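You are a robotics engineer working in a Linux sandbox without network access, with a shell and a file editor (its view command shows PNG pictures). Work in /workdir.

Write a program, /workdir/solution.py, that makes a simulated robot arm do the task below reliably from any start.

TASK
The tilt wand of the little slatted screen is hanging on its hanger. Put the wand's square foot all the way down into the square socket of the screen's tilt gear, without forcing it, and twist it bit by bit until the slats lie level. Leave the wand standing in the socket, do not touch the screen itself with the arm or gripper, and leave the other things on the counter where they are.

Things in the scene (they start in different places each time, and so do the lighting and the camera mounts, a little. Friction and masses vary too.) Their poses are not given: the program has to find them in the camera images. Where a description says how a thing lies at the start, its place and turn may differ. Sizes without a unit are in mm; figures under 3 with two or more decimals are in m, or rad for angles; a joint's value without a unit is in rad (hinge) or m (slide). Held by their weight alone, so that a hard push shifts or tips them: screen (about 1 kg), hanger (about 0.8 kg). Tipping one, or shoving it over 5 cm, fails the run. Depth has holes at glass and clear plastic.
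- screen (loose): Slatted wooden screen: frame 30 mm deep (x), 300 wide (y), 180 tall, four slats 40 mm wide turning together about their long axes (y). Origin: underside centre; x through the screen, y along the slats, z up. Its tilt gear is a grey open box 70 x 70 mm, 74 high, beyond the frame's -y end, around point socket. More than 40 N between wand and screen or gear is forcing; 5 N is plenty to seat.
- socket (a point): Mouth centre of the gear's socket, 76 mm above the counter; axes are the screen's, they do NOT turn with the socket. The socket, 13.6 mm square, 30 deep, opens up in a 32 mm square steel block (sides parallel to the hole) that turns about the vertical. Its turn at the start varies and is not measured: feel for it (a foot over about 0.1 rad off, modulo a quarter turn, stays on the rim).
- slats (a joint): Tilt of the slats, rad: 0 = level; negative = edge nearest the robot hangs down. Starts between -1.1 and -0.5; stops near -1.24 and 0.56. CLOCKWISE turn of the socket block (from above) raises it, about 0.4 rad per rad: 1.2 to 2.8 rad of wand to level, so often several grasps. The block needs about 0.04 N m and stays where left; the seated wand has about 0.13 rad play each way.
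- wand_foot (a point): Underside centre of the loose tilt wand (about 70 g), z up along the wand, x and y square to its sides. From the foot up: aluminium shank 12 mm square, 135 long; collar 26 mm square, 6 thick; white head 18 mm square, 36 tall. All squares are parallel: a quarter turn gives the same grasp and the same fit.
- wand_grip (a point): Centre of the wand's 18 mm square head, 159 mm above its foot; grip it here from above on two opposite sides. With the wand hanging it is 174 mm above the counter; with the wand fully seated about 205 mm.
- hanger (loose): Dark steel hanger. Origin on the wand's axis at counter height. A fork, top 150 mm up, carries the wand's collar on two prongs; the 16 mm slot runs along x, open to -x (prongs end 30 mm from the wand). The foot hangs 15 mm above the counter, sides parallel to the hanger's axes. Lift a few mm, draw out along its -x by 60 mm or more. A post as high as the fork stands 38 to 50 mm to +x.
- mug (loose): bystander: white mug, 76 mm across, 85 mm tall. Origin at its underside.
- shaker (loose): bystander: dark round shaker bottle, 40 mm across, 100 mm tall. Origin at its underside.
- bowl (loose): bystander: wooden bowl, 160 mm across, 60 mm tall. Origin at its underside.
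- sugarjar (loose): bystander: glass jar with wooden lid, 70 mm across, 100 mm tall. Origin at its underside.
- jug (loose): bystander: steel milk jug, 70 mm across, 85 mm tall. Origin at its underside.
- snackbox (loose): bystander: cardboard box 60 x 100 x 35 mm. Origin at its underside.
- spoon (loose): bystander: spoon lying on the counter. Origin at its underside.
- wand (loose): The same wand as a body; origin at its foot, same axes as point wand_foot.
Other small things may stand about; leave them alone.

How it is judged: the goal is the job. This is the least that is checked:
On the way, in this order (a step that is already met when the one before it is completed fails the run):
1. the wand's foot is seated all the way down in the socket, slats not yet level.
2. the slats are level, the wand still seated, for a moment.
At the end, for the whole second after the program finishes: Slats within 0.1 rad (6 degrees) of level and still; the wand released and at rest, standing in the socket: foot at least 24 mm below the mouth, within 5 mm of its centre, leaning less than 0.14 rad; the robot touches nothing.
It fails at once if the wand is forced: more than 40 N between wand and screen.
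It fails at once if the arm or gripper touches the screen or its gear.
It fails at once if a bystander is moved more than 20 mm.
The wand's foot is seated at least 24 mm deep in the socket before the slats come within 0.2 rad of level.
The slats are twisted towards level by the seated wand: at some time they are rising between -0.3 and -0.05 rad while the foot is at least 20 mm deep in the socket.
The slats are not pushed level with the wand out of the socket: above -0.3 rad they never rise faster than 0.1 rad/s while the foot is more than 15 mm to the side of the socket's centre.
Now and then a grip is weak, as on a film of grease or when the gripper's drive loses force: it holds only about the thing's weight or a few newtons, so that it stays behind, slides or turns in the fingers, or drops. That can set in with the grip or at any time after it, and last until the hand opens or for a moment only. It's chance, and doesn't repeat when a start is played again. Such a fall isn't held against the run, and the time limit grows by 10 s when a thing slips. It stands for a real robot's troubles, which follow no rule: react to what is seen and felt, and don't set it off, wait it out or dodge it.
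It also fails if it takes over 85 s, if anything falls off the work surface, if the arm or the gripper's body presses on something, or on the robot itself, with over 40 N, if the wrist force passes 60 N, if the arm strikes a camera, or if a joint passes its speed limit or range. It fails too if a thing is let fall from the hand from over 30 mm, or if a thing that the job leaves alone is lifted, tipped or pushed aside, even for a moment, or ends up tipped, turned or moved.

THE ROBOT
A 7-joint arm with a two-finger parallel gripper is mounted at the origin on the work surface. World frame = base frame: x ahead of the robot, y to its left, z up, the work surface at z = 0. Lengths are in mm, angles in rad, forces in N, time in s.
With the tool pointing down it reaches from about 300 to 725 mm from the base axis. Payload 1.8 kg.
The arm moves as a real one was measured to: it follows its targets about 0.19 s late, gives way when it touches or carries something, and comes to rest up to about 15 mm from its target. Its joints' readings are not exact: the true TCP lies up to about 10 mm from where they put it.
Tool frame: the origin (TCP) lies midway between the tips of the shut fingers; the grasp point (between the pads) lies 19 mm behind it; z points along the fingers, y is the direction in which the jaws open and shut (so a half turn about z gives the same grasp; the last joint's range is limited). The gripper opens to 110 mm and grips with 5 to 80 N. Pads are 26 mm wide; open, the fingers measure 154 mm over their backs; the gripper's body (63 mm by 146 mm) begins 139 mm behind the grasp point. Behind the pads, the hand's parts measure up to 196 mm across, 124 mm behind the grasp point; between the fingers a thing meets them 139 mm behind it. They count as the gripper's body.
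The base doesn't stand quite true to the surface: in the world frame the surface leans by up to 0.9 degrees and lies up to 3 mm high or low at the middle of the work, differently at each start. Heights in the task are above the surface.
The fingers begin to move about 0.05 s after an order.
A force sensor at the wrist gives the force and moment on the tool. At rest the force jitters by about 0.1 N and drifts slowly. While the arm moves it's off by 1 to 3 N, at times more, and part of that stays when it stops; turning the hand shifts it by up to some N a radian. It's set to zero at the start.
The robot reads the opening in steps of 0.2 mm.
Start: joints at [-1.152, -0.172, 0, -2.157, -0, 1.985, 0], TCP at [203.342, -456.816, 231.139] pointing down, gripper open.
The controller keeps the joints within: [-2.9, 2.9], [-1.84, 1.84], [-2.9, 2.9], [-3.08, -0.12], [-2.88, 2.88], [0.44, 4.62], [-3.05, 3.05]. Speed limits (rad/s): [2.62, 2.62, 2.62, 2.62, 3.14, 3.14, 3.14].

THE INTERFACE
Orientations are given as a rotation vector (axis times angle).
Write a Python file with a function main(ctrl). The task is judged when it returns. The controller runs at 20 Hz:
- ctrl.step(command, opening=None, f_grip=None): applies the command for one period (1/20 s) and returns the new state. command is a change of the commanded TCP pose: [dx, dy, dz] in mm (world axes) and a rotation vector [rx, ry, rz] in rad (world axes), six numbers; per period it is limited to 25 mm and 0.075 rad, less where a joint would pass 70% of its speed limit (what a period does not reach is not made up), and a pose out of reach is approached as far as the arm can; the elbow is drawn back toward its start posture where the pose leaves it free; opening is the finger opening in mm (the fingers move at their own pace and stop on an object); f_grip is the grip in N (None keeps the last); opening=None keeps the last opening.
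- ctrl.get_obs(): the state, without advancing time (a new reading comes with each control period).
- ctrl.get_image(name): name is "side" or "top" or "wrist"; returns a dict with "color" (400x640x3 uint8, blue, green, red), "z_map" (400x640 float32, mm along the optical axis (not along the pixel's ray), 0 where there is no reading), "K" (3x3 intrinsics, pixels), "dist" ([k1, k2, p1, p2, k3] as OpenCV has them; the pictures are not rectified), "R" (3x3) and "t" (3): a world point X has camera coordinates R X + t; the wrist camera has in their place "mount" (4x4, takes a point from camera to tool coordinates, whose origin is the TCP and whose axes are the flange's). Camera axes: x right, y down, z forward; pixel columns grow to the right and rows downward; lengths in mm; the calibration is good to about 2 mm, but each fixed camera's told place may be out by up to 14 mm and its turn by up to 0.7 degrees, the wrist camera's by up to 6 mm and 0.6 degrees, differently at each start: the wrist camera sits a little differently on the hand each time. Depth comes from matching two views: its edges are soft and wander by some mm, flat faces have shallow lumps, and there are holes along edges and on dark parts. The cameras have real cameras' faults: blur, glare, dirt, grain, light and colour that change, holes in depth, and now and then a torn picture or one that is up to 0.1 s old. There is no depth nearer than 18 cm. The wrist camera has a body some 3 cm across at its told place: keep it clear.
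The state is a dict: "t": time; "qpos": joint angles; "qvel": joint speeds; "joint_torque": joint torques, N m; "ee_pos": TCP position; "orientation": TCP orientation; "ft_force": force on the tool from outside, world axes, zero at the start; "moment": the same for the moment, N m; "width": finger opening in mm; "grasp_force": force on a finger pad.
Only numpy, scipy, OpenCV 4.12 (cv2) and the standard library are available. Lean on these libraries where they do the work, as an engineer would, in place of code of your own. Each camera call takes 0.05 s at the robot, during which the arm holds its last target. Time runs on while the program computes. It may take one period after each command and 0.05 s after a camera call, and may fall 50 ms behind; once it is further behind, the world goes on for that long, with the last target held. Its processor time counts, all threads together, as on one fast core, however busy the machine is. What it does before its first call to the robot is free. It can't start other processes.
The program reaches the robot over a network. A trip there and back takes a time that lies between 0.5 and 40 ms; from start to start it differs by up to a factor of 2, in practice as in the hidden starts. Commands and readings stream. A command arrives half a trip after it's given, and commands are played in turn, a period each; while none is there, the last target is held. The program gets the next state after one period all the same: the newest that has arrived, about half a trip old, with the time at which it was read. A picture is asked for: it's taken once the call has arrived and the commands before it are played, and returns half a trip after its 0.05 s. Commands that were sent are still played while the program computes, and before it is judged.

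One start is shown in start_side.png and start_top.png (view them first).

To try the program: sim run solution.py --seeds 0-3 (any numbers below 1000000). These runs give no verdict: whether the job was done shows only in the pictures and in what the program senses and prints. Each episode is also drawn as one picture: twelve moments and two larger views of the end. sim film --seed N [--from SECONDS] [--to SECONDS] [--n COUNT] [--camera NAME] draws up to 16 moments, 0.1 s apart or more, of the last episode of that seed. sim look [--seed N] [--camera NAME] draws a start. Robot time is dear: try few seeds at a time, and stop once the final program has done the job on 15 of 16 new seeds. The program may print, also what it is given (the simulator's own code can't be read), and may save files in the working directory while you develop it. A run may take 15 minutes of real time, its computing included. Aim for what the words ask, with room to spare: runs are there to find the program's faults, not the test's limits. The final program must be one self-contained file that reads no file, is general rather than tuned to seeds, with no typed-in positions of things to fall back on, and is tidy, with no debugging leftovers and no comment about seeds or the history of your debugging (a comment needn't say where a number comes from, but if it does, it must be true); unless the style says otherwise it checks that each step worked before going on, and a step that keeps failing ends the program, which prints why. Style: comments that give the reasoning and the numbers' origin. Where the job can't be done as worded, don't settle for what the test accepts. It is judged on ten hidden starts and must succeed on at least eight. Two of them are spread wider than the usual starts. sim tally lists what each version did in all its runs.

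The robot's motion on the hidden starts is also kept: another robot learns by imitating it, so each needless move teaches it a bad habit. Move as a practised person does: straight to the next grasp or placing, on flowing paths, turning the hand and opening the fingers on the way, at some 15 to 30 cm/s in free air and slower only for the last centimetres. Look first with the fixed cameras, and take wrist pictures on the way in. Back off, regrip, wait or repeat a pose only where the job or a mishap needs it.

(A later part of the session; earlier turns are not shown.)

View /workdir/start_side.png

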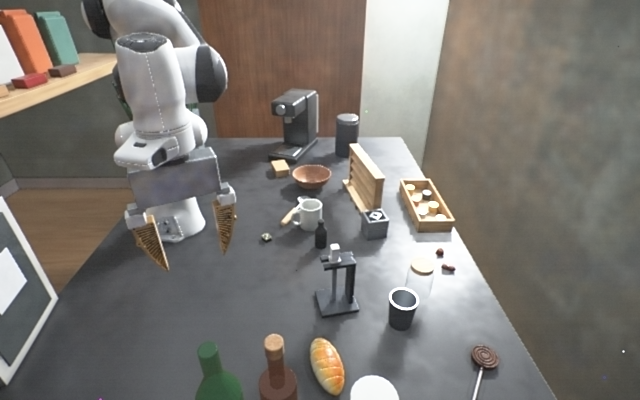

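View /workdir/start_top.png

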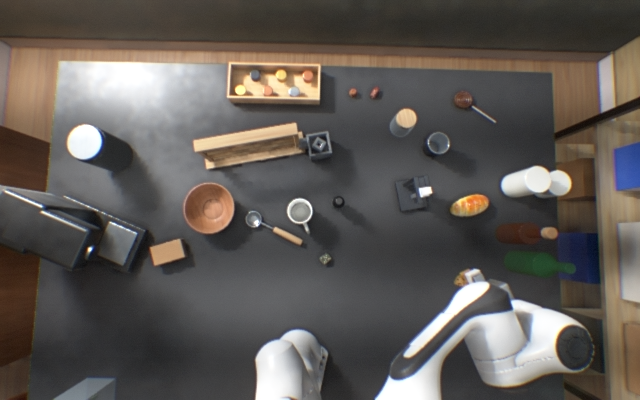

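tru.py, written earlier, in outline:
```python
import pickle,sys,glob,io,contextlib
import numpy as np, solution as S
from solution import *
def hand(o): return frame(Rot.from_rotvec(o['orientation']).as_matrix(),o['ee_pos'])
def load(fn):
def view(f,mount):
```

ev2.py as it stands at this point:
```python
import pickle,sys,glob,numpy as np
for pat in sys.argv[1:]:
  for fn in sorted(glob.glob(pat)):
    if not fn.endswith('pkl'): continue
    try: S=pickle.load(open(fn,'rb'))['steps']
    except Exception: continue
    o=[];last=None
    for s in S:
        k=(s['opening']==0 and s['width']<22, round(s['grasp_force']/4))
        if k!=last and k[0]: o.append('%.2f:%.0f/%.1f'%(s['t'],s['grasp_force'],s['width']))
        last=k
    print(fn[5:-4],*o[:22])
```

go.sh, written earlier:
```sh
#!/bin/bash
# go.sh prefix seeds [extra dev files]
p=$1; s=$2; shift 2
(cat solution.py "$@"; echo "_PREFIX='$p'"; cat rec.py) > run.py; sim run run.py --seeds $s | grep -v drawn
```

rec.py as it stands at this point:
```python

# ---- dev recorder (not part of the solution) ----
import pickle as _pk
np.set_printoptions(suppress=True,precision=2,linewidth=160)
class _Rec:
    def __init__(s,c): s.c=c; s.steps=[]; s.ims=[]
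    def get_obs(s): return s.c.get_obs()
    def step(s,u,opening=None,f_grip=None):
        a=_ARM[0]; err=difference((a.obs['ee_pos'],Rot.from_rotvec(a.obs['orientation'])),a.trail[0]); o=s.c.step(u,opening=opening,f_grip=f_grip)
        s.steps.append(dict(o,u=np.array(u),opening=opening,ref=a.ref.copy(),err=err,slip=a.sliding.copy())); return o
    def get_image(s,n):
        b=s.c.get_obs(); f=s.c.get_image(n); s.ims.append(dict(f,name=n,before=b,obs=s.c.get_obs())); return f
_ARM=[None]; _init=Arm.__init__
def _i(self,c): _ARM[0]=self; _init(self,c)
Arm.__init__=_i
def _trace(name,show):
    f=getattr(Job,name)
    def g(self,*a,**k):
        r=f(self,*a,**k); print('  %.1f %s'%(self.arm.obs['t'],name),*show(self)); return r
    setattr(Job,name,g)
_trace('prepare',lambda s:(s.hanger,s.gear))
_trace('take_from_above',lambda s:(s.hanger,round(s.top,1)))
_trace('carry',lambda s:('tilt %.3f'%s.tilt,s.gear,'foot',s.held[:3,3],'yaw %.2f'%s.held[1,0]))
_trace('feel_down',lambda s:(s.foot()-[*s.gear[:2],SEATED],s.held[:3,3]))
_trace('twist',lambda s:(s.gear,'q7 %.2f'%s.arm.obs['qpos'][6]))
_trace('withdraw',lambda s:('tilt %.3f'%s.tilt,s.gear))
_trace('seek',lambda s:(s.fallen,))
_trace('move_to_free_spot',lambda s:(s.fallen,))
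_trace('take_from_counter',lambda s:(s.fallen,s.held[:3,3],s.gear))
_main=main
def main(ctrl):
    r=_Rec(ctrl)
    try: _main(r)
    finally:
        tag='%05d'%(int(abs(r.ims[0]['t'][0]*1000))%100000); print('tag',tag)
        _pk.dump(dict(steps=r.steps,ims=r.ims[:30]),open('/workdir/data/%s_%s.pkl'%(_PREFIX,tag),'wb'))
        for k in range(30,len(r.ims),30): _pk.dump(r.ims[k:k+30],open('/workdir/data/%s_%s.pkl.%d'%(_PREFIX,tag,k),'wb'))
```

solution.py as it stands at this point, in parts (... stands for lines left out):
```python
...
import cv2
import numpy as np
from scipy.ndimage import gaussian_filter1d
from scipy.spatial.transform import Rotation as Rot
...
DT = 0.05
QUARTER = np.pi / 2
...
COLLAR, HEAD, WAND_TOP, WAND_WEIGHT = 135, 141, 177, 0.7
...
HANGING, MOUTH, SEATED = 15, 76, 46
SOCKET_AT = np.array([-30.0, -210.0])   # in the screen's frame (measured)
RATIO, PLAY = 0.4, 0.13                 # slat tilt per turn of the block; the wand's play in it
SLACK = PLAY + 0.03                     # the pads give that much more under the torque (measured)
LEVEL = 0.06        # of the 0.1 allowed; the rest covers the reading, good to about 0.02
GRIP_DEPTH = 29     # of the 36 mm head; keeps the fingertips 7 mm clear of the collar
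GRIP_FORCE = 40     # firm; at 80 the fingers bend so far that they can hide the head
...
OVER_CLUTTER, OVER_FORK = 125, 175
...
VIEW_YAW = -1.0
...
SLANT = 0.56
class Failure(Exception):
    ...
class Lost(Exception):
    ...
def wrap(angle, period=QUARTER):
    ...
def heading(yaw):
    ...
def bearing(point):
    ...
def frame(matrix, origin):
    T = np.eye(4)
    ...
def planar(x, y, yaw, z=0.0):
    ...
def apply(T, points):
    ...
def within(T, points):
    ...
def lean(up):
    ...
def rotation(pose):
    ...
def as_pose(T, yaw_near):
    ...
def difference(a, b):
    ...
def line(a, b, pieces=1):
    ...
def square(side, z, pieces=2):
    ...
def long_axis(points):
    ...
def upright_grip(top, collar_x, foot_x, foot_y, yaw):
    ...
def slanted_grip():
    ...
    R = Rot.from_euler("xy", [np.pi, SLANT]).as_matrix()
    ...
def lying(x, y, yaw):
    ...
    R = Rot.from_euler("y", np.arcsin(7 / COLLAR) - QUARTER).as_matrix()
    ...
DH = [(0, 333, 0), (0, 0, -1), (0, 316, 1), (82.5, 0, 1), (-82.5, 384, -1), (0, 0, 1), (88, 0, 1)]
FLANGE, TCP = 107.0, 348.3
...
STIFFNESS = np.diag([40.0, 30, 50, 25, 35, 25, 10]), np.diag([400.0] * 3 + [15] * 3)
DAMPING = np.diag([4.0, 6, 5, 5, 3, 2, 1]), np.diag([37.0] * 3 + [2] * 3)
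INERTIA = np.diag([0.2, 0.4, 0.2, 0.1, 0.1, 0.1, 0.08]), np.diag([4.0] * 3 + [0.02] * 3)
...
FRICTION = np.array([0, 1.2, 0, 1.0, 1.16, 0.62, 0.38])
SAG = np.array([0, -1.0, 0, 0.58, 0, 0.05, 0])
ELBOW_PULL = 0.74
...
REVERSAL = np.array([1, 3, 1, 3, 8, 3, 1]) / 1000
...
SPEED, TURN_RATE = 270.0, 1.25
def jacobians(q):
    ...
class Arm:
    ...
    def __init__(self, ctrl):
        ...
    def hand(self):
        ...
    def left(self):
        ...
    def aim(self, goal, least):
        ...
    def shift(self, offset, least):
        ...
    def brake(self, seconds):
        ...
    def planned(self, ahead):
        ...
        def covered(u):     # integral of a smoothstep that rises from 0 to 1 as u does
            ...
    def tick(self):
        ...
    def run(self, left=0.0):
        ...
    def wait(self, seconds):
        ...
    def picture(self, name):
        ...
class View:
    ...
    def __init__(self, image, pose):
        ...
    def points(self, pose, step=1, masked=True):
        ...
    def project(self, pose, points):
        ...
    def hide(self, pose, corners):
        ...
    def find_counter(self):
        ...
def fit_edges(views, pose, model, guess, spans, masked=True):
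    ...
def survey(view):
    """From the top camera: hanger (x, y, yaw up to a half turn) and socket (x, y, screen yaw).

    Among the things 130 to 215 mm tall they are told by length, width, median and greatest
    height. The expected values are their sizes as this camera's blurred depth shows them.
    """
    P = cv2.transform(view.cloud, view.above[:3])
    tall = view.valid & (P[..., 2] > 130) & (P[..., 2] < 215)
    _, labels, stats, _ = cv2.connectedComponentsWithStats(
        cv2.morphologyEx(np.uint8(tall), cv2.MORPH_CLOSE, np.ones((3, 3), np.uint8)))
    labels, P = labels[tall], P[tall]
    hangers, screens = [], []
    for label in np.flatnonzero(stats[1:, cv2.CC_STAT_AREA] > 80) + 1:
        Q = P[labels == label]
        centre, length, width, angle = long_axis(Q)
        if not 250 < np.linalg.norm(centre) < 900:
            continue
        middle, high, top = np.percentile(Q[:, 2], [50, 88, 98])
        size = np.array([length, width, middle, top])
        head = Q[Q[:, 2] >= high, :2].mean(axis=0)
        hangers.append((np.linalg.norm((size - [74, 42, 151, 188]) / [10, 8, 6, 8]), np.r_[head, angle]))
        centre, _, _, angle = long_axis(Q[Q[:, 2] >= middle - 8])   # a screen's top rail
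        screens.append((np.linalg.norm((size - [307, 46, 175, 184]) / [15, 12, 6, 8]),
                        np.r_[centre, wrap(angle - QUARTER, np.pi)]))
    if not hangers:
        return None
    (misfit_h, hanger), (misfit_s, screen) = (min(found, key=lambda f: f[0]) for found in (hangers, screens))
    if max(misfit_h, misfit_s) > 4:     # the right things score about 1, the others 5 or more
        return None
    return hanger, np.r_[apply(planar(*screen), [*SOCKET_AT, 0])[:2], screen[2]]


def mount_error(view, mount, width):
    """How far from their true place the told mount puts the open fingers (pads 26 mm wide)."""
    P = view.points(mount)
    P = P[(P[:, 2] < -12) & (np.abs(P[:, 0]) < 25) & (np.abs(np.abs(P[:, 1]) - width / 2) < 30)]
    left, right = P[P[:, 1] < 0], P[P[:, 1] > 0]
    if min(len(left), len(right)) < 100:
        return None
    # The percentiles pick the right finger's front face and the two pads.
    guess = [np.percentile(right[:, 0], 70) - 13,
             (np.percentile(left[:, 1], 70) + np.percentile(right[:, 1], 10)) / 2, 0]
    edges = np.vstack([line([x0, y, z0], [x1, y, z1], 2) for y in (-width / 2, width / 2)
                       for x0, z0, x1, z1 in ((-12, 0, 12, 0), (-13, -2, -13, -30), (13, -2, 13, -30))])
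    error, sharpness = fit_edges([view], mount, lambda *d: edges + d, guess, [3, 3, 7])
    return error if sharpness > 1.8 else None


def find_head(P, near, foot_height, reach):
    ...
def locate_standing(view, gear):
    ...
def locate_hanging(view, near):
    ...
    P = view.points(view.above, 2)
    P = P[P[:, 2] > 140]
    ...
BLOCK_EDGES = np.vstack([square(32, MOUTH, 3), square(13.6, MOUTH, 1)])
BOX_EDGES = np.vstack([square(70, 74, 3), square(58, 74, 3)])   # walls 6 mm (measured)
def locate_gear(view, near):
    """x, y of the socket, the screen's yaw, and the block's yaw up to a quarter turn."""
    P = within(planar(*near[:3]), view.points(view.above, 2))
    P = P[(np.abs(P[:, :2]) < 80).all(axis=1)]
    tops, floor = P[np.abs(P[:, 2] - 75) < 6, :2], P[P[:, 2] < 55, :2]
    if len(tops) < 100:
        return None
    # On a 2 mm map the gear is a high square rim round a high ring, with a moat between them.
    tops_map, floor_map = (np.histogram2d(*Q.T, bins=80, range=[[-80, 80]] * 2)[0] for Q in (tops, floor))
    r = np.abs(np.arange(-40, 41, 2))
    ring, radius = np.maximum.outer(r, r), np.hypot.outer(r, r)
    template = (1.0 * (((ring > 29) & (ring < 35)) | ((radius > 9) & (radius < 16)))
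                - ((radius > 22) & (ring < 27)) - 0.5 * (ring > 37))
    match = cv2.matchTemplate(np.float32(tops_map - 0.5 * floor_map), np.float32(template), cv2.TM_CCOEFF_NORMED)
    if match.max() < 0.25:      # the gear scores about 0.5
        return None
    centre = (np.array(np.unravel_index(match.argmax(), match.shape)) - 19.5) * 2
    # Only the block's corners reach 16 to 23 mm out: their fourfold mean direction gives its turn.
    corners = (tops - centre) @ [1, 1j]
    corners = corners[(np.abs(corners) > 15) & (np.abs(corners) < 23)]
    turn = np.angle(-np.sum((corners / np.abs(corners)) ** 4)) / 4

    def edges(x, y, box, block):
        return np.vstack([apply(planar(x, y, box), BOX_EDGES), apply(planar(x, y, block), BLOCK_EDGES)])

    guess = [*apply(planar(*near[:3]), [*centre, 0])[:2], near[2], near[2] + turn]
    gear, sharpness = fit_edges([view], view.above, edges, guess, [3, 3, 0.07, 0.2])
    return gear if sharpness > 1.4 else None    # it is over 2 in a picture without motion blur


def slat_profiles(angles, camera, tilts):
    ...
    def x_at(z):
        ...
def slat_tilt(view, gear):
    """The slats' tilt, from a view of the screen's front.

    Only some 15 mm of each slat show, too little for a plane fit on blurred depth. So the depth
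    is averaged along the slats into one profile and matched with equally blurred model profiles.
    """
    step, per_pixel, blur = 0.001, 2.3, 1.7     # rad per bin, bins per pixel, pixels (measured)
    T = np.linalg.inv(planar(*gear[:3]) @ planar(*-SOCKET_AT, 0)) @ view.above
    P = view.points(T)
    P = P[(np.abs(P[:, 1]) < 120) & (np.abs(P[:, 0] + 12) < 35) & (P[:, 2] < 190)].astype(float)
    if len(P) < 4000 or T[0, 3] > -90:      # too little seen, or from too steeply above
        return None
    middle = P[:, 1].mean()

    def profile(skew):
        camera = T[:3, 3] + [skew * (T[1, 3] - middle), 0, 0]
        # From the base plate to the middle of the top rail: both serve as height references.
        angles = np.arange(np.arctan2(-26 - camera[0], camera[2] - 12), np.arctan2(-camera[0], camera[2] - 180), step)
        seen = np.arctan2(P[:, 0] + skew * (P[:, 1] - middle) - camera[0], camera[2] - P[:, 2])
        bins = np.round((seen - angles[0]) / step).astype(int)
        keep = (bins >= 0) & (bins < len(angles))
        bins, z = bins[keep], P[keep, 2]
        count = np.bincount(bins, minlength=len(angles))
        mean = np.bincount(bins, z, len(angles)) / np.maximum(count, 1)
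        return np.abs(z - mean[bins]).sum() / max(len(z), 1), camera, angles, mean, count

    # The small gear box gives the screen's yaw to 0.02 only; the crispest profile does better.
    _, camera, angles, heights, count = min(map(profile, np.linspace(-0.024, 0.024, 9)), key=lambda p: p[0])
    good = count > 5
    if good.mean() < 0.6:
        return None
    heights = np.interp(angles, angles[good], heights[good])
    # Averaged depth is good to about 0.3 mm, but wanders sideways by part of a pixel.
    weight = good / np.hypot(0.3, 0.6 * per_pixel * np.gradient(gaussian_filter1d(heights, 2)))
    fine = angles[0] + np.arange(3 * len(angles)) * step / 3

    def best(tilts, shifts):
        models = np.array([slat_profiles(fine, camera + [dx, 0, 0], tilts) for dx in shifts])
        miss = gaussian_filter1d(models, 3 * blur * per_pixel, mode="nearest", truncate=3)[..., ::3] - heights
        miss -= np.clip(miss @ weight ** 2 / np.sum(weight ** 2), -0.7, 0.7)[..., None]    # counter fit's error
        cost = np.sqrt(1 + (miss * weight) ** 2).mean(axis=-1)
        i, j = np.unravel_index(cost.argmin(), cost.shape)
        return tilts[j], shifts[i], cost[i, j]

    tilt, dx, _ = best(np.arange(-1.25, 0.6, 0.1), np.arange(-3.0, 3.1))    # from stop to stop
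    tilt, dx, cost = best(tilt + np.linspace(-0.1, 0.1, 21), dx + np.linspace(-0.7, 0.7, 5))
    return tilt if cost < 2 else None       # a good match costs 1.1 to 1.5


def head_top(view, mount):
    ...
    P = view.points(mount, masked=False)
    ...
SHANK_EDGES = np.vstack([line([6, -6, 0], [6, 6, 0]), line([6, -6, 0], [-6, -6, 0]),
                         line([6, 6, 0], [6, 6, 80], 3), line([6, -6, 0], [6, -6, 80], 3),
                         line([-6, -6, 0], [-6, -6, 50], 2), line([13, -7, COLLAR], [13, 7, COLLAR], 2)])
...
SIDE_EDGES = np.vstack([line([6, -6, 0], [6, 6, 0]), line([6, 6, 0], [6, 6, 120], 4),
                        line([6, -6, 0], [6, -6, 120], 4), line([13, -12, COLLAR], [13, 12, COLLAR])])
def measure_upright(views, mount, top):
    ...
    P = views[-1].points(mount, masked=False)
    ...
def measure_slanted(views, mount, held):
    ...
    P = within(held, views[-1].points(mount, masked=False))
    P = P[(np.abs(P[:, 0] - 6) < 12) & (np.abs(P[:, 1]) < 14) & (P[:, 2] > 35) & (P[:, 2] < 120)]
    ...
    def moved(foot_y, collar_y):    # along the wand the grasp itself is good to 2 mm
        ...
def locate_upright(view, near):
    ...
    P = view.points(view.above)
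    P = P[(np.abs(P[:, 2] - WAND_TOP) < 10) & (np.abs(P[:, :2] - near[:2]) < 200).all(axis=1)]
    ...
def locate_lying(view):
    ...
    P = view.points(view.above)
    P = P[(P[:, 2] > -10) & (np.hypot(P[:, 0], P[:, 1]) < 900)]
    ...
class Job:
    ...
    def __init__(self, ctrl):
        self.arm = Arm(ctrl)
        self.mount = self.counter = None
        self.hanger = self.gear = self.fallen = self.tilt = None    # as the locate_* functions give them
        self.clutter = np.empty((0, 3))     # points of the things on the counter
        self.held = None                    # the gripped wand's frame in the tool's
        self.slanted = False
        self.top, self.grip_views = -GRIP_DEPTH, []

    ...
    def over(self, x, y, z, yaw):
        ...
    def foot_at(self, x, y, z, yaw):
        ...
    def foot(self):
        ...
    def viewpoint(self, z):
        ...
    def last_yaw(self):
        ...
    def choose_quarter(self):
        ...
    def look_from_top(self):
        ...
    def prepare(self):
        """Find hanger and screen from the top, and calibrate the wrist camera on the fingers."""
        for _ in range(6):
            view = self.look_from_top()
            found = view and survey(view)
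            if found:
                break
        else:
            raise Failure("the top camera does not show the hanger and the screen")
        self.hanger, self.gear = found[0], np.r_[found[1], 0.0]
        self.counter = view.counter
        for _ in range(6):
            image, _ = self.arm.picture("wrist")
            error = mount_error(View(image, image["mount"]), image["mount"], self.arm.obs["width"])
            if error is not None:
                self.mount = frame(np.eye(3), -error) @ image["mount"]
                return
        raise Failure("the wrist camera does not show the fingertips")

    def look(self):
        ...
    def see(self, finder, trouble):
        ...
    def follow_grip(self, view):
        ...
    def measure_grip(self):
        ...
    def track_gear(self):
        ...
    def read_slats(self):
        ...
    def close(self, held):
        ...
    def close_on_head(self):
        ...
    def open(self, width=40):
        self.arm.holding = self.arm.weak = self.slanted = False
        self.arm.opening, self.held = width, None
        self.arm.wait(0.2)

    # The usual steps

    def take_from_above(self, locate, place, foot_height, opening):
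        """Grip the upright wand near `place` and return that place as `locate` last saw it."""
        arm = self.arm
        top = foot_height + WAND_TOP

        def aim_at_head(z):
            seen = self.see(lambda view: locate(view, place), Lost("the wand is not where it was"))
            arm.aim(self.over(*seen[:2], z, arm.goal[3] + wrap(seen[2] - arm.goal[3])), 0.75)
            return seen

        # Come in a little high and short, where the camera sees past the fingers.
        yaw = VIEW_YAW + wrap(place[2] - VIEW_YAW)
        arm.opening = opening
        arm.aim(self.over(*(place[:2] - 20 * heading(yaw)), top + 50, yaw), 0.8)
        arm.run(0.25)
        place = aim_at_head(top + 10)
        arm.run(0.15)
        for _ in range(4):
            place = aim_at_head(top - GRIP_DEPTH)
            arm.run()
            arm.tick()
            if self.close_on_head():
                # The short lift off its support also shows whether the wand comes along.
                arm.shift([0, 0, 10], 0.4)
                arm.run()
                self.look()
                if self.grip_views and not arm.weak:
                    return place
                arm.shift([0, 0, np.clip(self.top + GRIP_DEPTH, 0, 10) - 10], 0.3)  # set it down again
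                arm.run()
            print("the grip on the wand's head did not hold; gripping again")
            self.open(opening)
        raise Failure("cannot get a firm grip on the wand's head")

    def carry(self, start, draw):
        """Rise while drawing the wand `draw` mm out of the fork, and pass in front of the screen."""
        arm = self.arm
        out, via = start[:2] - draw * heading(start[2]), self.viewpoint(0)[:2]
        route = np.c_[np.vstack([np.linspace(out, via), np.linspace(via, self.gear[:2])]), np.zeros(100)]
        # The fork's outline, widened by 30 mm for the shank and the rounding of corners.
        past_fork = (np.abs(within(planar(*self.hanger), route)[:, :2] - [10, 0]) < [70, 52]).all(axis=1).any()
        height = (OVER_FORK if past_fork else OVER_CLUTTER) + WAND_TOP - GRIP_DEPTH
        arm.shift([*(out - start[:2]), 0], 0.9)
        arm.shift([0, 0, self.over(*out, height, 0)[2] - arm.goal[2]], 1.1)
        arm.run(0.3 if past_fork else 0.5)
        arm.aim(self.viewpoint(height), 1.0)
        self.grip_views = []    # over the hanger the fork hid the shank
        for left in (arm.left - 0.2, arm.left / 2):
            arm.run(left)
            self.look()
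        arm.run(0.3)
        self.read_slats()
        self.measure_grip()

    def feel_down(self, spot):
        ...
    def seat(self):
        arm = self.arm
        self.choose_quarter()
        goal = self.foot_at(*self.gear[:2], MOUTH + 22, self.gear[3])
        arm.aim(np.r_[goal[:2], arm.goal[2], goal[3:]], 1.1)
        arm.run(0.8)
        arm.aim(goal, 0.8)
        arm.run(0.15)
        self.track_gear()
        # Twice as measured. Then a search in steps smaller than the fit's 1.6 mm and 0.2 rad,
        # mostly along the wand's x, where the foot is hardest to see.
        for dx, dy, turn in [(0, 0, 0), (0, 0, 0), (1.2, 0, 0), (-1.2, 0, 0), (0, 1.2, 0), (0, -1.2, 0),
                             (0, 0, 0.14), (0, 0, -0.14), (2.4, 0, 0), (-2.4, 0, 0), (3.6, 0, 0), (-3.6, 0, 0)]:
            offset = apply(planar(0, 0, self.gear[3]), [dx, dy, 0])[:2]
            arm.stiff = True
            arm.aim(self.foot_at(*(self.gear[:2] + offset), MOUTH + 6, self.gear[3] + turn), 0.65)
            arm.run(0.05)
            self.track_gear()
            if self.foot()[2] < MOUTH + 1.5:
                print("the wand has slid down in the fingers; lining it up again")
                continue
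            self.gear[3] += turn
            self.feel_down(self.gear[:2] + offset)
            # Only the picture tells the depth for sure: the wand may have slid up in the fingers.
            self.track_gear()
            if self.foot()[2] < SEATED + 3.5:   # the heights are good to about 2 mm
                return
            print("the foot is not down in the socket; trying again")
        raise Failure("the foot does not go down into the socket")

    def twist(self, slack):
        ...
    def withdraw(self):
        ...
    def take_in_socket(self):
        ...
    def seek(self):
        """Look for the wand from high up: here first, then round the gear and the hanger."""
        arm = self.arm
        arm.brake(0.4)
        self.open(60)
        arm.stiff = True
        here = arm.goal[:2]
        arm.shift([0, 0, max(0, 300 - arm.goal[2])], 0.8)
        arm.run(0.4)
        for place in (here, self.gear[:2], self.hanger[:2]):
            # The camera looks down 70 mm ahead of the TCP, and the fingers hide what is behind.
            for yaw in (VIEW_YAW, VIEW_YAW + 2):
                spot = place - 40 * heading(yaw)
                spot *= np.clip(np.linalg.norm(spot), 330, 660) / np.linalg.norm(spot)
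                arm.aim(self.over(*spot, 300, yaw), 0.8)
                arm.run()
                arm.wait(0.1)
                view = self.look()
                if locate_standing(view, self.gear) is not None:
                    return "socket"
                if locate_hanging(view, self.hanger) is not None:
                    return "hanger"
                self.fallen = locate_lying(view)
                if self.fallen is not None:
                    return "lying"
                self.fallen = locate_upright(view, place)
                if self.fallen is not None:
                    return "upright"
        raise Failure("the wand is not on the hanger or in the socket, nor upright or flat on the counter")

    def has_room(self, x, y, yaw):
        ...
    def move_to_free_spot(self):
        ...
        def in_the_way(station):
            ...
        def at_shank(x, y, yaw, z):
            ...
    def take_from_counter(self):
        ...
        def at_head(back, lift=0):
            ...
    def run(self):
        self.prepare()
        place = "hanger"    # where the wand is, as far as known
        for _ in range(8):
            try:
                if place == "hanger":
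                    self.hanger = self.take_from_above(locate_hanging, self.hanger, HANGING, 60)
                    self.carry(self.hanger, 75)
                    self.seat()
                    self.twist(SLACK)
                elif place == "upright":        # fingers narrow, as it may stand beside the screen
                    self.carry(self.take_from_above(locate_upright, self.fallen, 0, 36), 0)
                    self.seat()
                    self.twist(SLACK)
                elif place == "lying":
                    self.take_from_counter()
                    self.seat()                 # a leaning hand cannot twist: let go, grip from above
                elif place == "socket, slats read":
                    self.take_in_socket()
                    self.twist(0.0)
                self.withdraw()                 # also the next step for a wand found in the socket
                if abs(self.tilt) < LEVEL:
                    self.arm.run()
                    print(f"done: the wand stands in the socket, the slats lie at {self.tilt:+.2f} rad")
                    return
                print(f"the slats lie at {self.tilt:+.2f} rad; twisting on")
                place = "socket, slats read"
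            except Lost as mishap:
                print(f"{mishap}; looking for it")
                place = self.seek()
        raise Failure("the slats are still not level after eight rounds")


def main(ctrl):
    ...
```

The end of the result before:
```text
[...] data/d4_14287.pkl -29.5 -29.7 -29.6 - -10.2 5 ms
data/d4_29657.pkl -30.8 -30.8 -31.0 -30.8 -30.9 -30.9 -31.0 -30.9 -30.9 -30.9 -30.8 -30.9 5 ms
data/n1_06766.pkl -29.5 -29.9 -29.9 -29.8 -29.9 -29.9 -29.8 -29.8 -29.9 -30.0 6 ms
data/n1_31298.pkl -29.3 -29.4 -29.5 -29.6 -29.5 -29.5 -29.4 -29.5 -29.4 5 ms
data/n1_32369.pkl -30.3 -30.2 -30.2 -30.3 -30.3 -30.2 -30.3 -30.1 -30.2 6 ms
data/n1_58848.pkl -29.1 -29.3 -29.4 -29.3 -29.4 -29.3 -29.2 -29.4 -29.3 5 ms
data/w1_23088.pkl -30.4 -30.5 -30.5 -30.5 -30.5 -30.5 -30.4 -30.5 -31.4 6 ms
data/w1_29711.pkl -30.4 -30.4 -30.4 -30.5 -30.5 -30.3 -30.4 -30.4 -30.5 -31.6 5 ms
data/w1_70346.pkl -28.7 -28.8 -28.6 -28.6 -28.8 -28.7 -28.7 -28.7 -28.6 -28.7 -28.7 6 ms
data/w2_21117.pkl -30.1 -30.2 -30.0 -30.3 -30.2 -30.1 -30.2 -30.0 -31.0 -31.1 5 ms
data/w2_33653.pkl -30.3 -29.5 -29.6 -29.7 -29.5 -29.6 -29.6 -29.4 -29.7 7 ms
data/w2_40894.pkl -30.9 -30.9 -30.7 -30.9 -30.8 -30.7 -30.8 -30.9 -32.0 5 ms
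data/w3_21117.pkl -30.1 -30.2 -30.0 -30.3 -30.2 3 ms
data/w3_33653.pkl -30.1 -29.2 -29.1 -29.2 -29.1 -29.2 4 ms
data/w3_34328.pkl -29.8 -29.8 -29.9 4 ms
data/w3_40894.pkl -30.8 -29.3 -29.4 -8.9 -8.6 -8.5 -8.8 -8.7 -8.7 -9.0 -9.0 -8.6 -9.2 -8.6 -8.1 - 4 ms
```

```bash
cd /workdir && export OMP_NUM_THREADS=1; cat > v31.py <<'E'
from tru import *
np.set_printoptions(precision=1)
for fn in sorted(glob.glob('data/w[12]*.pkl')+glob.glob('data/n1*.pkl')+['data/d4_29657.pkl']):
    d,mount,h,g=load(fn);o=[]
    W=[f for f in d['ims'] if f['name']=='wrist' and f['obs']['width']<19 and f['obs']['ee_pos'][2]>215]
    V=[View(f,np.eye(4)) for f in W];top=head_top(V[-1],mount)
    ref=measure_upright(V[-6:-2],mount,top)
    def e(vs): T=measure_upright(vs,mount,top);return np.r_[(T[:2,3]-ref[:2,3]),10*(T[1,0]-ref[1,0])]
    print(fn,[round(f['obs']['ee_pos'][2]) for f in W[-3:]],e(V[-2:-1]),e(V[-1:]),e(V[-2:]),e(V[-6:]))
E
python3 v31.py
```

```text
data/d4_29657.pkl [275, 247, 232] [ 0.4 -0.3 -0.8] [ 0.   0.2 -0.7] [ 0.4 -0.3 -0.8] [ 0.2 -0.  -0.6]
data/n1_06766.pkl [275, 254, 237] [0.  0.2 1.3] [ 0.   0.  -0.1] [ 0.  -0.1  0.4] [0.  0.  0.1]
data/n1_31298.pkl [275, 252, 235] [1.  0.  0.1] [3.9 2.  1.4] [ 0.9  0.  -0.1] [0.5 0.1 0.4]
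data/n1_32369.pkl [326, 257, 239] [ 2.8  0.  -0.1] [ 2.1  0.  -0.1] [ 2.1  0.  -0.1] [ 0.1 -0.1 -0.1]
data/n1_58848.pkl [274, 257, 242] [ 1.9  0.2 -0.2] [ 0.6 -0.3  0.4] [ 0.9 -0.2  0.2] [0.9 0.  0.4]
data/w1_23088.pkl [279, 253, 236] [ 0.4  0.  -0.1] [ 0.2  1.1 -1. ] [ 0.1 -0.2  0. ] [ 0.  0. -0.]
data/w1_29711.pkl [280, 252, 237] [ 0.1 -0.2 -0.8] [ 0.  -0.2 -0.2] [ 0.1 -0.2 -0.7] [ 0.   0.  -0.3]
data/w1_70346.pkl [329, 258, 240] [ 0.9 -0.2  0.2] [ 0.9 -0.1  0.1] [ 0.9 -0.2  0.2] [ 0.4 -0.1  0.1]
data/w2_21117.pkl [327, 253, 238] [ 0.5 -0.1 -0.9] [ 0.1  2.  -1.7] [0.1 0.  0.1] [0.1 0.  0.3]
data/w2_33653.pkl [275, 254, 238] [0.  0.7 1.7] [-0.2  1.1  1. ] [-0.2  0.9  1.5] [-0.2 -0.2 -0.4]
data/w2_40894.pkl [273, 252, 237] [ 1.6  0.5 -0.5] [ 0.4  0.  -0.4] [ 0.8 -0.  -0.3] [ 0.   0.  -0.5]
```

```bash
cd /workdir && python3 - <<'E'
s=open('solution.py').read()
def rep(a,b):
    global s
    assert s.count(a)==1,(s.count(a),a)
    s=s.replace(a,b)
rep('''            print("the foot is not down in the socket; trying again")
''','''            print("the foot is not down in the socket; trying again")
            if arm.weak and not self.slanted:   # it may have swung since it was measured
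                self.measure_grip()
''')
open('solution.py','w').write(s)
E
cat > slide.py <<'E'

# dev only: let the wand slide down in the fingers at a chosen moment
_tick=Arm.tick; _st={}
_carry=Job.carry
def _carry2(self,*a):
    u=abs(self.mount[0,3])*7.31%1
    if 'at' not in _st:
        _st['at']=self.arm.obs['t']+_LO+u*(_HI-_LO); print('slide at',round(_st['at'],2))
    _carry(self,*a)
Job.carry=_carry2
def _tick2(self):
    if 'done' not in _st and self.obs['t']>_st.get('at',99) and self.holding:
        _st['n']=_st.get('n',0)+1; self.opening=18.4
        if _st['n']>3: self.opening=0; _st['done']=1
    _tick(self)
Arm.tick=_tick2
E
echo "_LO,_HI=1.0,5.2" > m2.py; ./go.sh w4 43-46 slide.py m2.py;  OMP_NUM_THREADS=1 python3 ev2.py 'data/w4*'
```

```text
seed 43: ran (19.84 s)
  peaks (forces smoothed over 0.04 s; joint_speed as a share of its limit): {'wrist_N': 4.82, 'joint_speed': 0.42}
  printed:
      0.2 prepare [ 427.98 -447.7     2.53] [ 630.36 -124.35    0.15    0.  ]
    the grip on the wand's head did not hold; gripping again
      5.7 take_from_above [ 427.98 -447.7     2.53] -29.3
    slide at 6.75
      8.5 carry tilt -0.925 [ 636.38 -147.21    0.1    -0.72] foot [ -0.5    1.05 149.28] yaw 0.01
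      12.8 feel_down [1.13 0.6  0.61] [ -0.5    1.05 149.28]
    the grip has weakened; gripping again
      16.5 twist [ 635.62 -140.48    0.1    -1.5 ] q7 1.47
      18.5 withdraw tilt 0.020 [ 637.31 -146.44    0.1     0.05]
    done: the wand stands in the socket, the slats lie at +0.02 rad
    tag 40894
seed 44: ran (22.59 s, 0.11 s of it while the program computed)
  peaks (forces smoothed over 0.04 s; joint_speed as a share of its limit): {'wrist_N': 2.41, 'joint_speed': 0.43}
  printed:
      0.1 prepare [ 497.69 -352.87    3.11] [ 611.45 -170.11    0.19    0.  ]
      4.0 take_from_above [ 497.69 -352.87    3.11] -30.1
    slide at 6.56
      6.3 carry tilt -0.510 [ 602.39 -187.66    0.16   -0.07] foot [  0.75   0.22 146.76] yaw 0.01
    the wand has left the fingers; looking for it
    stopped: the wand is not on the hanger or in the socket, nor upright or flat on the counter
    tag 21117
seed 45: ran (28.28 s, 0.1 s of it while the program computed)
  peaks (forces smoothed over 0.04 s; joint_speed as a share of its limit): {'wrist_N': 4.45, 'joint_speed': 0.39}
  printed:
      0.1 prepare [ 554.97 -457.58    3.11] [680.01 -66.35  -0.01   0.  ]
      4.1 take_from_above [ 554.97 -457.58    3.11] -30.1
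    slide at 6.79
      7.0 carry tilt -0.850 [668.52 -72.78  -0.05   0.47] foot [  0.25   0.97 146.79] yaw -0.01
    the wand has left the fingers; looking for it
      8.8 seek [552.25 -84.99   2.15]
      11.8 take_from_above [ 540.63 -459.91   -0.14] -29.4
      13.5 carry tilt -0.820 [668.67 -71.86  -0.05   0.48] foot [ -0.88   1.05 147.48] yaw 0.05
      16.7 feel_down [ 1.37  1.59 29.5 ] [ -0.88   1.05 147.48]
    the foot is not down in the socket; trying again
      18.1 feel_down [ 0.26  0.25 29.43] [ -0.88   1.05 147.48]
    the foot is not down in the socket; trying again
      19.4 feel_down [ 1.31  0.98 29.7 ] [ -0.88   1.05 147.48]
    the foot is not down in the socket; trying again
      21.9 feel_down [ 0.24 -0.15 -0.15] [ -0.88   1.05 147.48]
      25.0 twist [668.79 -66.08  -0.05  -1.6 ] q7 1.64
      26.9 withdraw tilt -0.015 [667.86 -71.02  -0.05  -0.02]
    done: the wand stands in the socket, the slats lie at -0.01 rad
    tag 33653
seed 46: ran (44.11 s, 0.2 s of it while the program computed)
  peaks (forces smoothed over 0.04 s; joint_speed as a share of its limit): {'wrist_N': 4.82, 'joint_speed': 0.51}
  printed:
      0.1 prepare [ 506.62 -376.44    3.06] [ 667.92 -238.89    0.03    0.  ]
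      4.0 take_from_above [ 506.62 -376.44    3.06] -29.8
    slide at 5.52
    the wand has left the fingers; looking for it
      7.5 seek [ 629.53 -208.07   -2.52]
      17.9 move_to_free_spot [210.72 328.17  -0.9 ]
      28.5 take_from_counter [195.04 343.07  -0.8 ] [ 78.39  -0.2  130.26] [ 669.17 -247.57    0.04    0.02]
      32.3 feel_down [ 3.33 -0.28 -0.73] [ 78.42  -0.35 130.24]
      35.5 withdraw tilt -0.645 [ 678.75 -252.64    0.03    0.02]
    the slats lie at -0.64 rad; twisting on
      40.7 twist [ 677.8  -249.19    0.03   -1.59] q7 1.41
      42.7 withdraw tilt 0.020 [ 678.87 -252.55    0.03   -0.04]
    done: the wand stands in the socket, the slats lie at +0.02 rad
    tag 34328
4 run
w4_21117 3.52:40/15.8 6.80:0/18.3
w4_33653 3.66:40/15.8 7.12:0/18.3 11.22:0/21.7 11.27:40/15.8
w4_34328 3.52:40/15.8 5.82:0/18.3 11.92:0/17.8 11.97:40/9.9 22.85:1/17.8 22.90:40/15.6 38.01:2/17.8 38.06:40/15.8
w4_40894 3.12:40/15.8 3.27:31/15.8 3.33:25/16.1 5.25:40/15.3 6.97:1/18.3 7.02:15/16.8 7.07:40/15.1 13.22:35/15.8 13.27:40/15.3
```

```bash
cd /workdir && export OMP_NUM_THREADS=1; python3 -c "
from tru import *
cv2.imwrite('b.png',np.vstack([np.hstack([f['color'] for f in load('data/%s.pkl'%n)[0]['ims'][-6:-4]]) for n in ('w4_21117','w3_33653')]))"
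```

View /workdir/b.png

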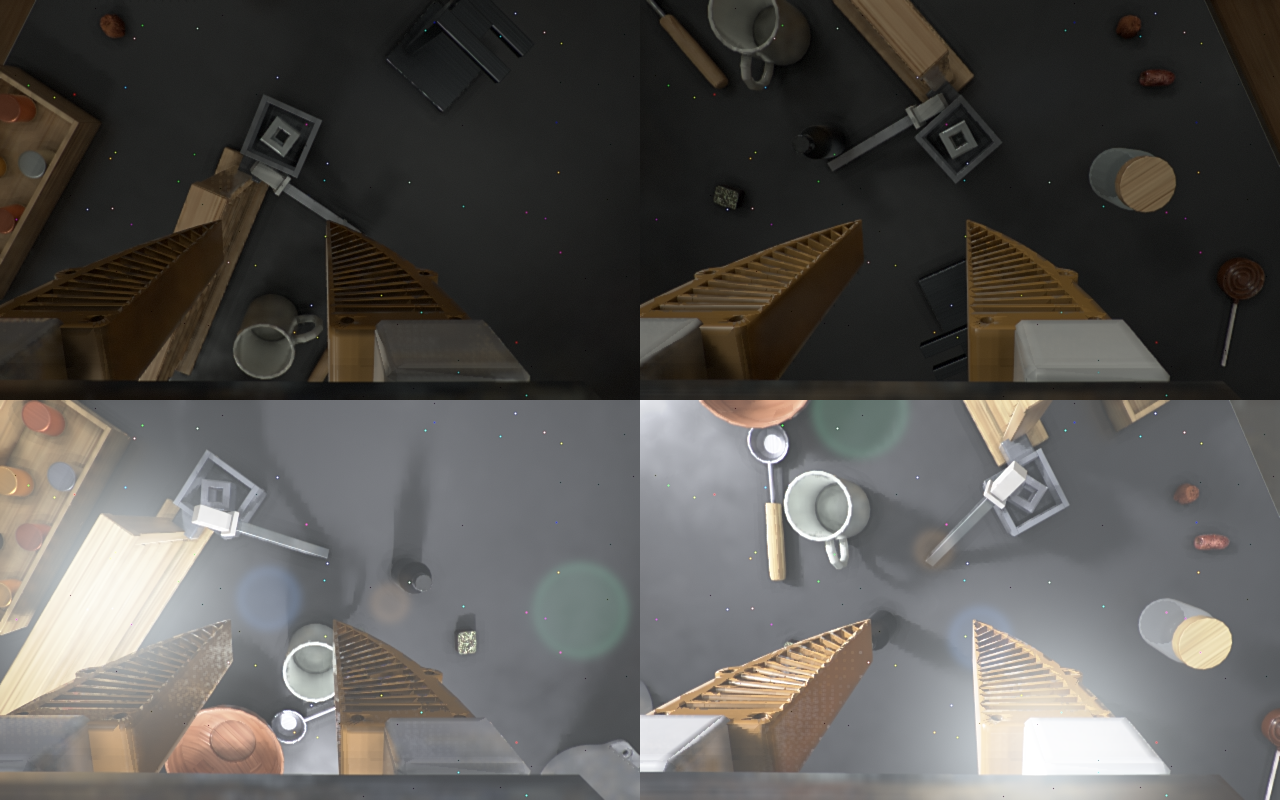

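```bash
cd /workdir && python3 - <<'E'
s=open('solution.py').read()
def rep(a,b):
    global s
    assert s.count(a)==1,(s.count(a),a)
    s=s.replace(a,b)
s=s.replace("self.fallen","self.wand")
rep('''        for _ in range(6):
            view = self.look_from_top()
''','''        for attempt in range(6):
            if attempt == 3:    # the arm may be hiding the hanger: swing it further aside
                self.arm.aim(self.arm.goal + [*(400 * heading(bearing(self.arm.goal) - 0.4) - self.arm.goal[:2]),
                                              60, -0.4, 0, 0], 1.0)
                self.arm.run()
            view = self.look_from_top()
''')
rep('''        self.hanger, self.gear = found[0], np.r_[found[1], 0.0]
''','''        self.hanger, self.wand, self.gear = found[0], found[0], np.r_[found[1], 0.0]
''')
rep('''                if locate_hanging(view, self.hanger) is not None:
                    return "hanger"
                self.wand = locate_lying(view)
                if self.wand is not None:
                    return "lying"
                self.wand = locate_upright(view, place)
                if self.wand is not None:
                    return "upright"
''','''                for found, self.wand in (("hanger", locate_hanging(view, self.hanger)), ("lying", locate_lying(view)),
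                                         ("upright", locate_upright(view, place))):
                    if self.wand is not None:
                        return found
''')
rep('''                    self.hanger = self.take_from_above(locate_hanging, self.hanger, HANGING, 60)
                    self.carry(self.hanger, 75)
''','''                    self.take_from_above(locate_hanging, HANGING, 60)
                    # The top camera's error, up to 40 mm, is much the same at the gear.
                    self.gear[:2] += self.wand[:2] - self.hanger[:2]
                    self.hanger = self.wand
                    self.carry(75)
''')
rep('''                    self.carry(self.take_from_above(locate_upright, self.wand, 0, 36), 0)
''','''                    self.take_from_above(locate_upright, 0, 36)
                    self.carry(0)
''')
rep('''    def take_from_above(self, locate, place, foot_height, opening):
        """Grip the upright wand near `place` and return that place as `locate` last saw it."""''','''    def take_from_above(self, locate, foot_height, opening):
        """Grip the head of the upright wand and lift it off its support."""''')
rep('''            seen = self.see(lambda view: locate(view, place), Lost("the wand is not where it was"))
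            arm.aim(self.over(*seen[:2], z, arm.goal[3] + wrap(seen[2] - arm.goal[3])), 0.75)
            return seen
''','''            self.wand = self.see(lambda view: locate(view, self.wand), Lost("the wand is not where it was"))
            arm.aim(self.over(*self.wand[:2], z, arm.goal[3] + wrap(self.wand[2] - arm.goal[3])), 0.75)
''')
rep("wrap(place[2] - VIEW_YAW)","wrap(self.wand[2] - VIEW_YAW)")
rep("self.over(*(place[:2] - 20","self.over(*(self.wand[:2] - 20")
rep("place = aim_at_head(top + 10)","aim_at_head(top + 10)")
rep("place = aim_at_head(top - GRIP_DEPTH)","aim_at_head(top - GRIP_DEPTH)")
rep("                    return place\n","                    return\n")
rep("def carry(self, start, draw):","def carry(self, draw):")
rep("start[:2] - draw * heading(start[2])","self.wand[:2] - draw * heading(self.wand[2])")
rep("(out - start[:2])","(out - self.wand[:2])")
rep('''                for found, self.wand in (("hanger", locate_hanging(view, self.hanger)), ("lying", locate_lying(view)),
                                         ("upright", locate_upright(view, place))):
                    if self.wand is not None:
                        return found
''','''                sightings = {"hanger": locate_hanging(view, self.hanger), "lying": locate_lying(view),
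                             "upright": locate_upright(view, place)}
                for how, where in sightings.items():
                    if where is not None:
                        self.wand = where
                        return how
''')
rep('''                self.arm.aim(self.arm.goal + [*(400 * heading(bearing(self.arm.goal) - 0.4) - self.arm.goal[:2]),
                                              60, -0.4, 0, 0], 1.0)
''','''                self.arm.shift([*(400 * heading(bearing(self.arm.goal) - 0.4) - self.arm.goal[:2]), 60], 1.0)
''')
open('solution.py','w').write(s)
E
sed -i 's/s\.fallen/s.wand/g; s/(s.hanger,round/(s.wand,round/' rec.py
cat > v32.py <<'E'
import re,glob,pickle,numpy as np,types,sys
src=open('solution.py').read()
src=src.replace("    if max(misfit_h, misfit_s) > 4:","    L['survey']=(misfit_h,misfit_s,sorted(h[0] for h in hangers)[1],sorted(h[0] for h in screens)[1])\n    if max(misfit_h, misfit_s) > 4:")
src=src.replace("    return error if sharpness","    L['mount']=(sharpness,*(error-guess))\n    return error if sharpness")
src=src.replace("    if match.max() < 0.25:","    L['match']=match.max()\n    if match.max() < 0.25:")
src=src.replace("    return gear if sharpness","    L['sharp']=sharpness;L['d']=gear-guess\n    return gear if sharpness")
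src=src.replace("    return tilt if cost < 2","    L['cost']=cost;L['n']=len(P)\n    return tilt if cost < 2")
m=types.ModuleType('solution');m.L={};exec(src,m.__dict__);sys.modules['solution']=m
from tru import *
np.set_printoptions(precision=1);seen=set()
for fn in sorted(glob.glob('data/[wn]*.pkl')+glob.glob('data/d[234]*.pkl')):
    tag=fn[-9:]
    if tag in seen: continue
    seen.add(tag);d,mount,h,g=load(fn);o=[]
    W=[f for f in d['ims'] if f['name']=='wrist']
    for f in W[3:]:
        p=f['obs']['ee_pos'];rel=within(planar(*g),p)
        if not(-175<rel[0]<-80 and -75<rel[1]<30 and np.linalg.norm(p-f['before']['ee_pos'])<4): continue
        v=view(f,mount);m.L.pop('cost',0);m.L['sharp']=0;gear=locate_gear(v,g)
        t=None if gear is None else slat_tilt(v,gear)
        o.append('[%.2f %.1f %.2f %dk %s]'%(m.L['match'],m.L['sharp'],m.L.get('cost',0),m.L.get('n',0)//1000,None if t is None else '%.2f'%t))
    print(tag[:5],np.array(m.L['survey']),np.array(m.L['mount']),*o[:4])
E
OMP_NUM_THREADS=1 python3 v32.py
```

```text
14287 [0.6 0.5 5.9 9.3] [ 3.6  0.6 -0.3  0.7] [0.49 2.5 1.07 17k -0.55]
18372 [0.3 0.2 5.5 8.9] [ 4.3  1.7  0.3 -2.4] [0.48 1.9 1.18 9k 0.05] [0.47 2.2 1.12 10k 0.03]
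18945 [ 0.7  0.5  5.3 10.8] [3.7 0.7 0.1 2. ] [0.45 2.6 1.24 18k -0.58] [0.41 2.0 1.46 9k 0.03] [0.43 2.2 1.36 10k 0.01]
24046 [0.4 0.4 5.4 9.7] [ 3.1  0.  -0.3  3.4] [0.42 1.9 1.19 8k 0.01] [0.42 2.2 1.14 9k 0.01]
30380 [0.4 0.3 5.9 8.5] [ 4.2  0.7 -0.3 -2. ] [0.42 2.1 1.10 12k -0.57] [0.42 2.1 1.18 11k 0.00]
32162 [0.7 0.5 5.5 9.3] [ 3.5  1.7 -0.1  1.3] [0.47 2.3 1.18 13k -0.81] [0.44 1.9 1.26 6k 0.01]
36011 [1.  0.9 5.8 9.8] [ 3.8 -0.2 -0.1 -2. ] [0.45 2.2 1.24 15k -0.73] [0.42 2.2 1.35 8k 0.06] [0.43 2.1 1.50 8k 0.00] [0.41 2.2 1.46 9k 0.01]
56114 [0.9 0.4 5.9 8. ] [ 3.8  0.6 -0.4  2. ] [0.47 2.7 1.14 15k -0.76] [0.41 2.2 1.29 8k 0.03] [0.41 2.4 1.18 9k 0.02]
57212 [ 0.6  0.4  6.  10.9] [ 3.1  1.1  0.1 -5.7] [0.50 2.5 1.32 16k -0.58] [0.46 2.0 1.34 9k 0.00] [0.47 2.2 1.26 10k -0.02]
65219 [ 0.7  0.4 12.   8.6] [ 3.9  0.7 -0.6 -3.4] [0.40 2.1 1.49 10k -0.02]
68880 [ 0.7  0.5 10.3 10.7] [ 3.8  1.1 -0.3 -1.7] [0.43 2.0 1.22 9k 0.02]
09745 [0.7 0.4 5.7 8.8] [ 2.9  0.3 -0.1 -3.7] [0.42 2.2 1.37 10k -1.08] [0.43 2.3 1.31 10k -1.09]
16564 [0.7 0.5 5.7 9.4] [2.9 0.9 0.1 1.4] [0.46 1.9 1.12 14k -0.59] [0.45 2.1 1.13 10k -0.58] [0.43 2.2 1.13 10k -0.59] [0.41 2.0 1.12 9k 0.02]
29657 [0.6 0.2 5.7 9.8] [ 3.6  1.7 -0.2 -2.3] [0.52 2.5 1.16 7k -0.58] [0.57 2.6 0.00 7k None]
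40662 [ 1.1  0.6 10.8 10.5] [3.5 1.  0.1 1.7] [0.50 2.5 1.14 14k -1.01] [0.51 2.6 1.12 14k -0.95] [0.51 0.0 0.00 14k None] [0.46 2.3 1.18 12k -1.00]
06766 [0.5 0.5 5.7 6.7] [ 4.   2.  -0.4 -3.7] [0.50 2.5 1.09 18k -0.72] [0.43 2.0 1.11 10k -0.02]
31298 [0.6 0.3 5.9 7.2] [ 3.3  1.3 -0.4  0. ] [0.47 2.6 1.14 15k -0.80] [0.41 2.2 1.18 9k -0.05]
32369 [0.6 0.5 5.9 7.9] [ 3.2  1.  -0.4  1.3] [0.45 2.1 1.06 17k -0.56] [0.44 2.0 1.15 11k -0.01]
58848 [0.5 0.3 6.1 9.3] [ 3.7  1.1 -0.1 -0.7] [0.51 2.3 1.38 13k -0.81] [0.44 1.9 1.75 10k -0.02]
23088 [0.9 0.2 5.7 7.6] [ 4.5  0.3 -0.3  3.1] [0.44 2.4 1.13 14k -0.71] [0.42 2.2 1.23 10k 0.01]
29711 [0.7 0.3 6.  9.6] [ 4.   1.3 -0.1 -5.1] [0.48 2.2 1.18 16k -0.82] [0.43 2.2 1.23 10k -0.02]
70346 [ 0.4  0.6  9.9 11. ] [ 3.7  0.6 -0.3 -1. ] [0.37 2.2 1.16 12k -0.72] [0.39 2.3 1.15 12k -0.69] [0.44 1.9 1.37 7k 0.00] [0.43 2.2 1.16 10k -0.02]
21117 [ 0.7  0.1  5.8 11.4] [ 4.2  0.9  0.  -5. ] [0.46 1.9 1.20 10k -0.50] [0.43 2.2 1.18 10k -0.01]
33653 [ 1.   0.4 11.5  7.2] [ 3.5  0.9 -0.1  1.6] [0.52 2.6 1.08 14k -0.86] [0.43 2.2 1.19 11k 0.00]
40894 [1.  0.4 6.  8.2] [ 4.5  1.4 -0.1 -1.8] [0.44 2.1 1.27 9k 0.02]
34328 [ 0.9  0.3  5.7 10.3] [ 3.8  1.5 -0.2 -1.9]
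```

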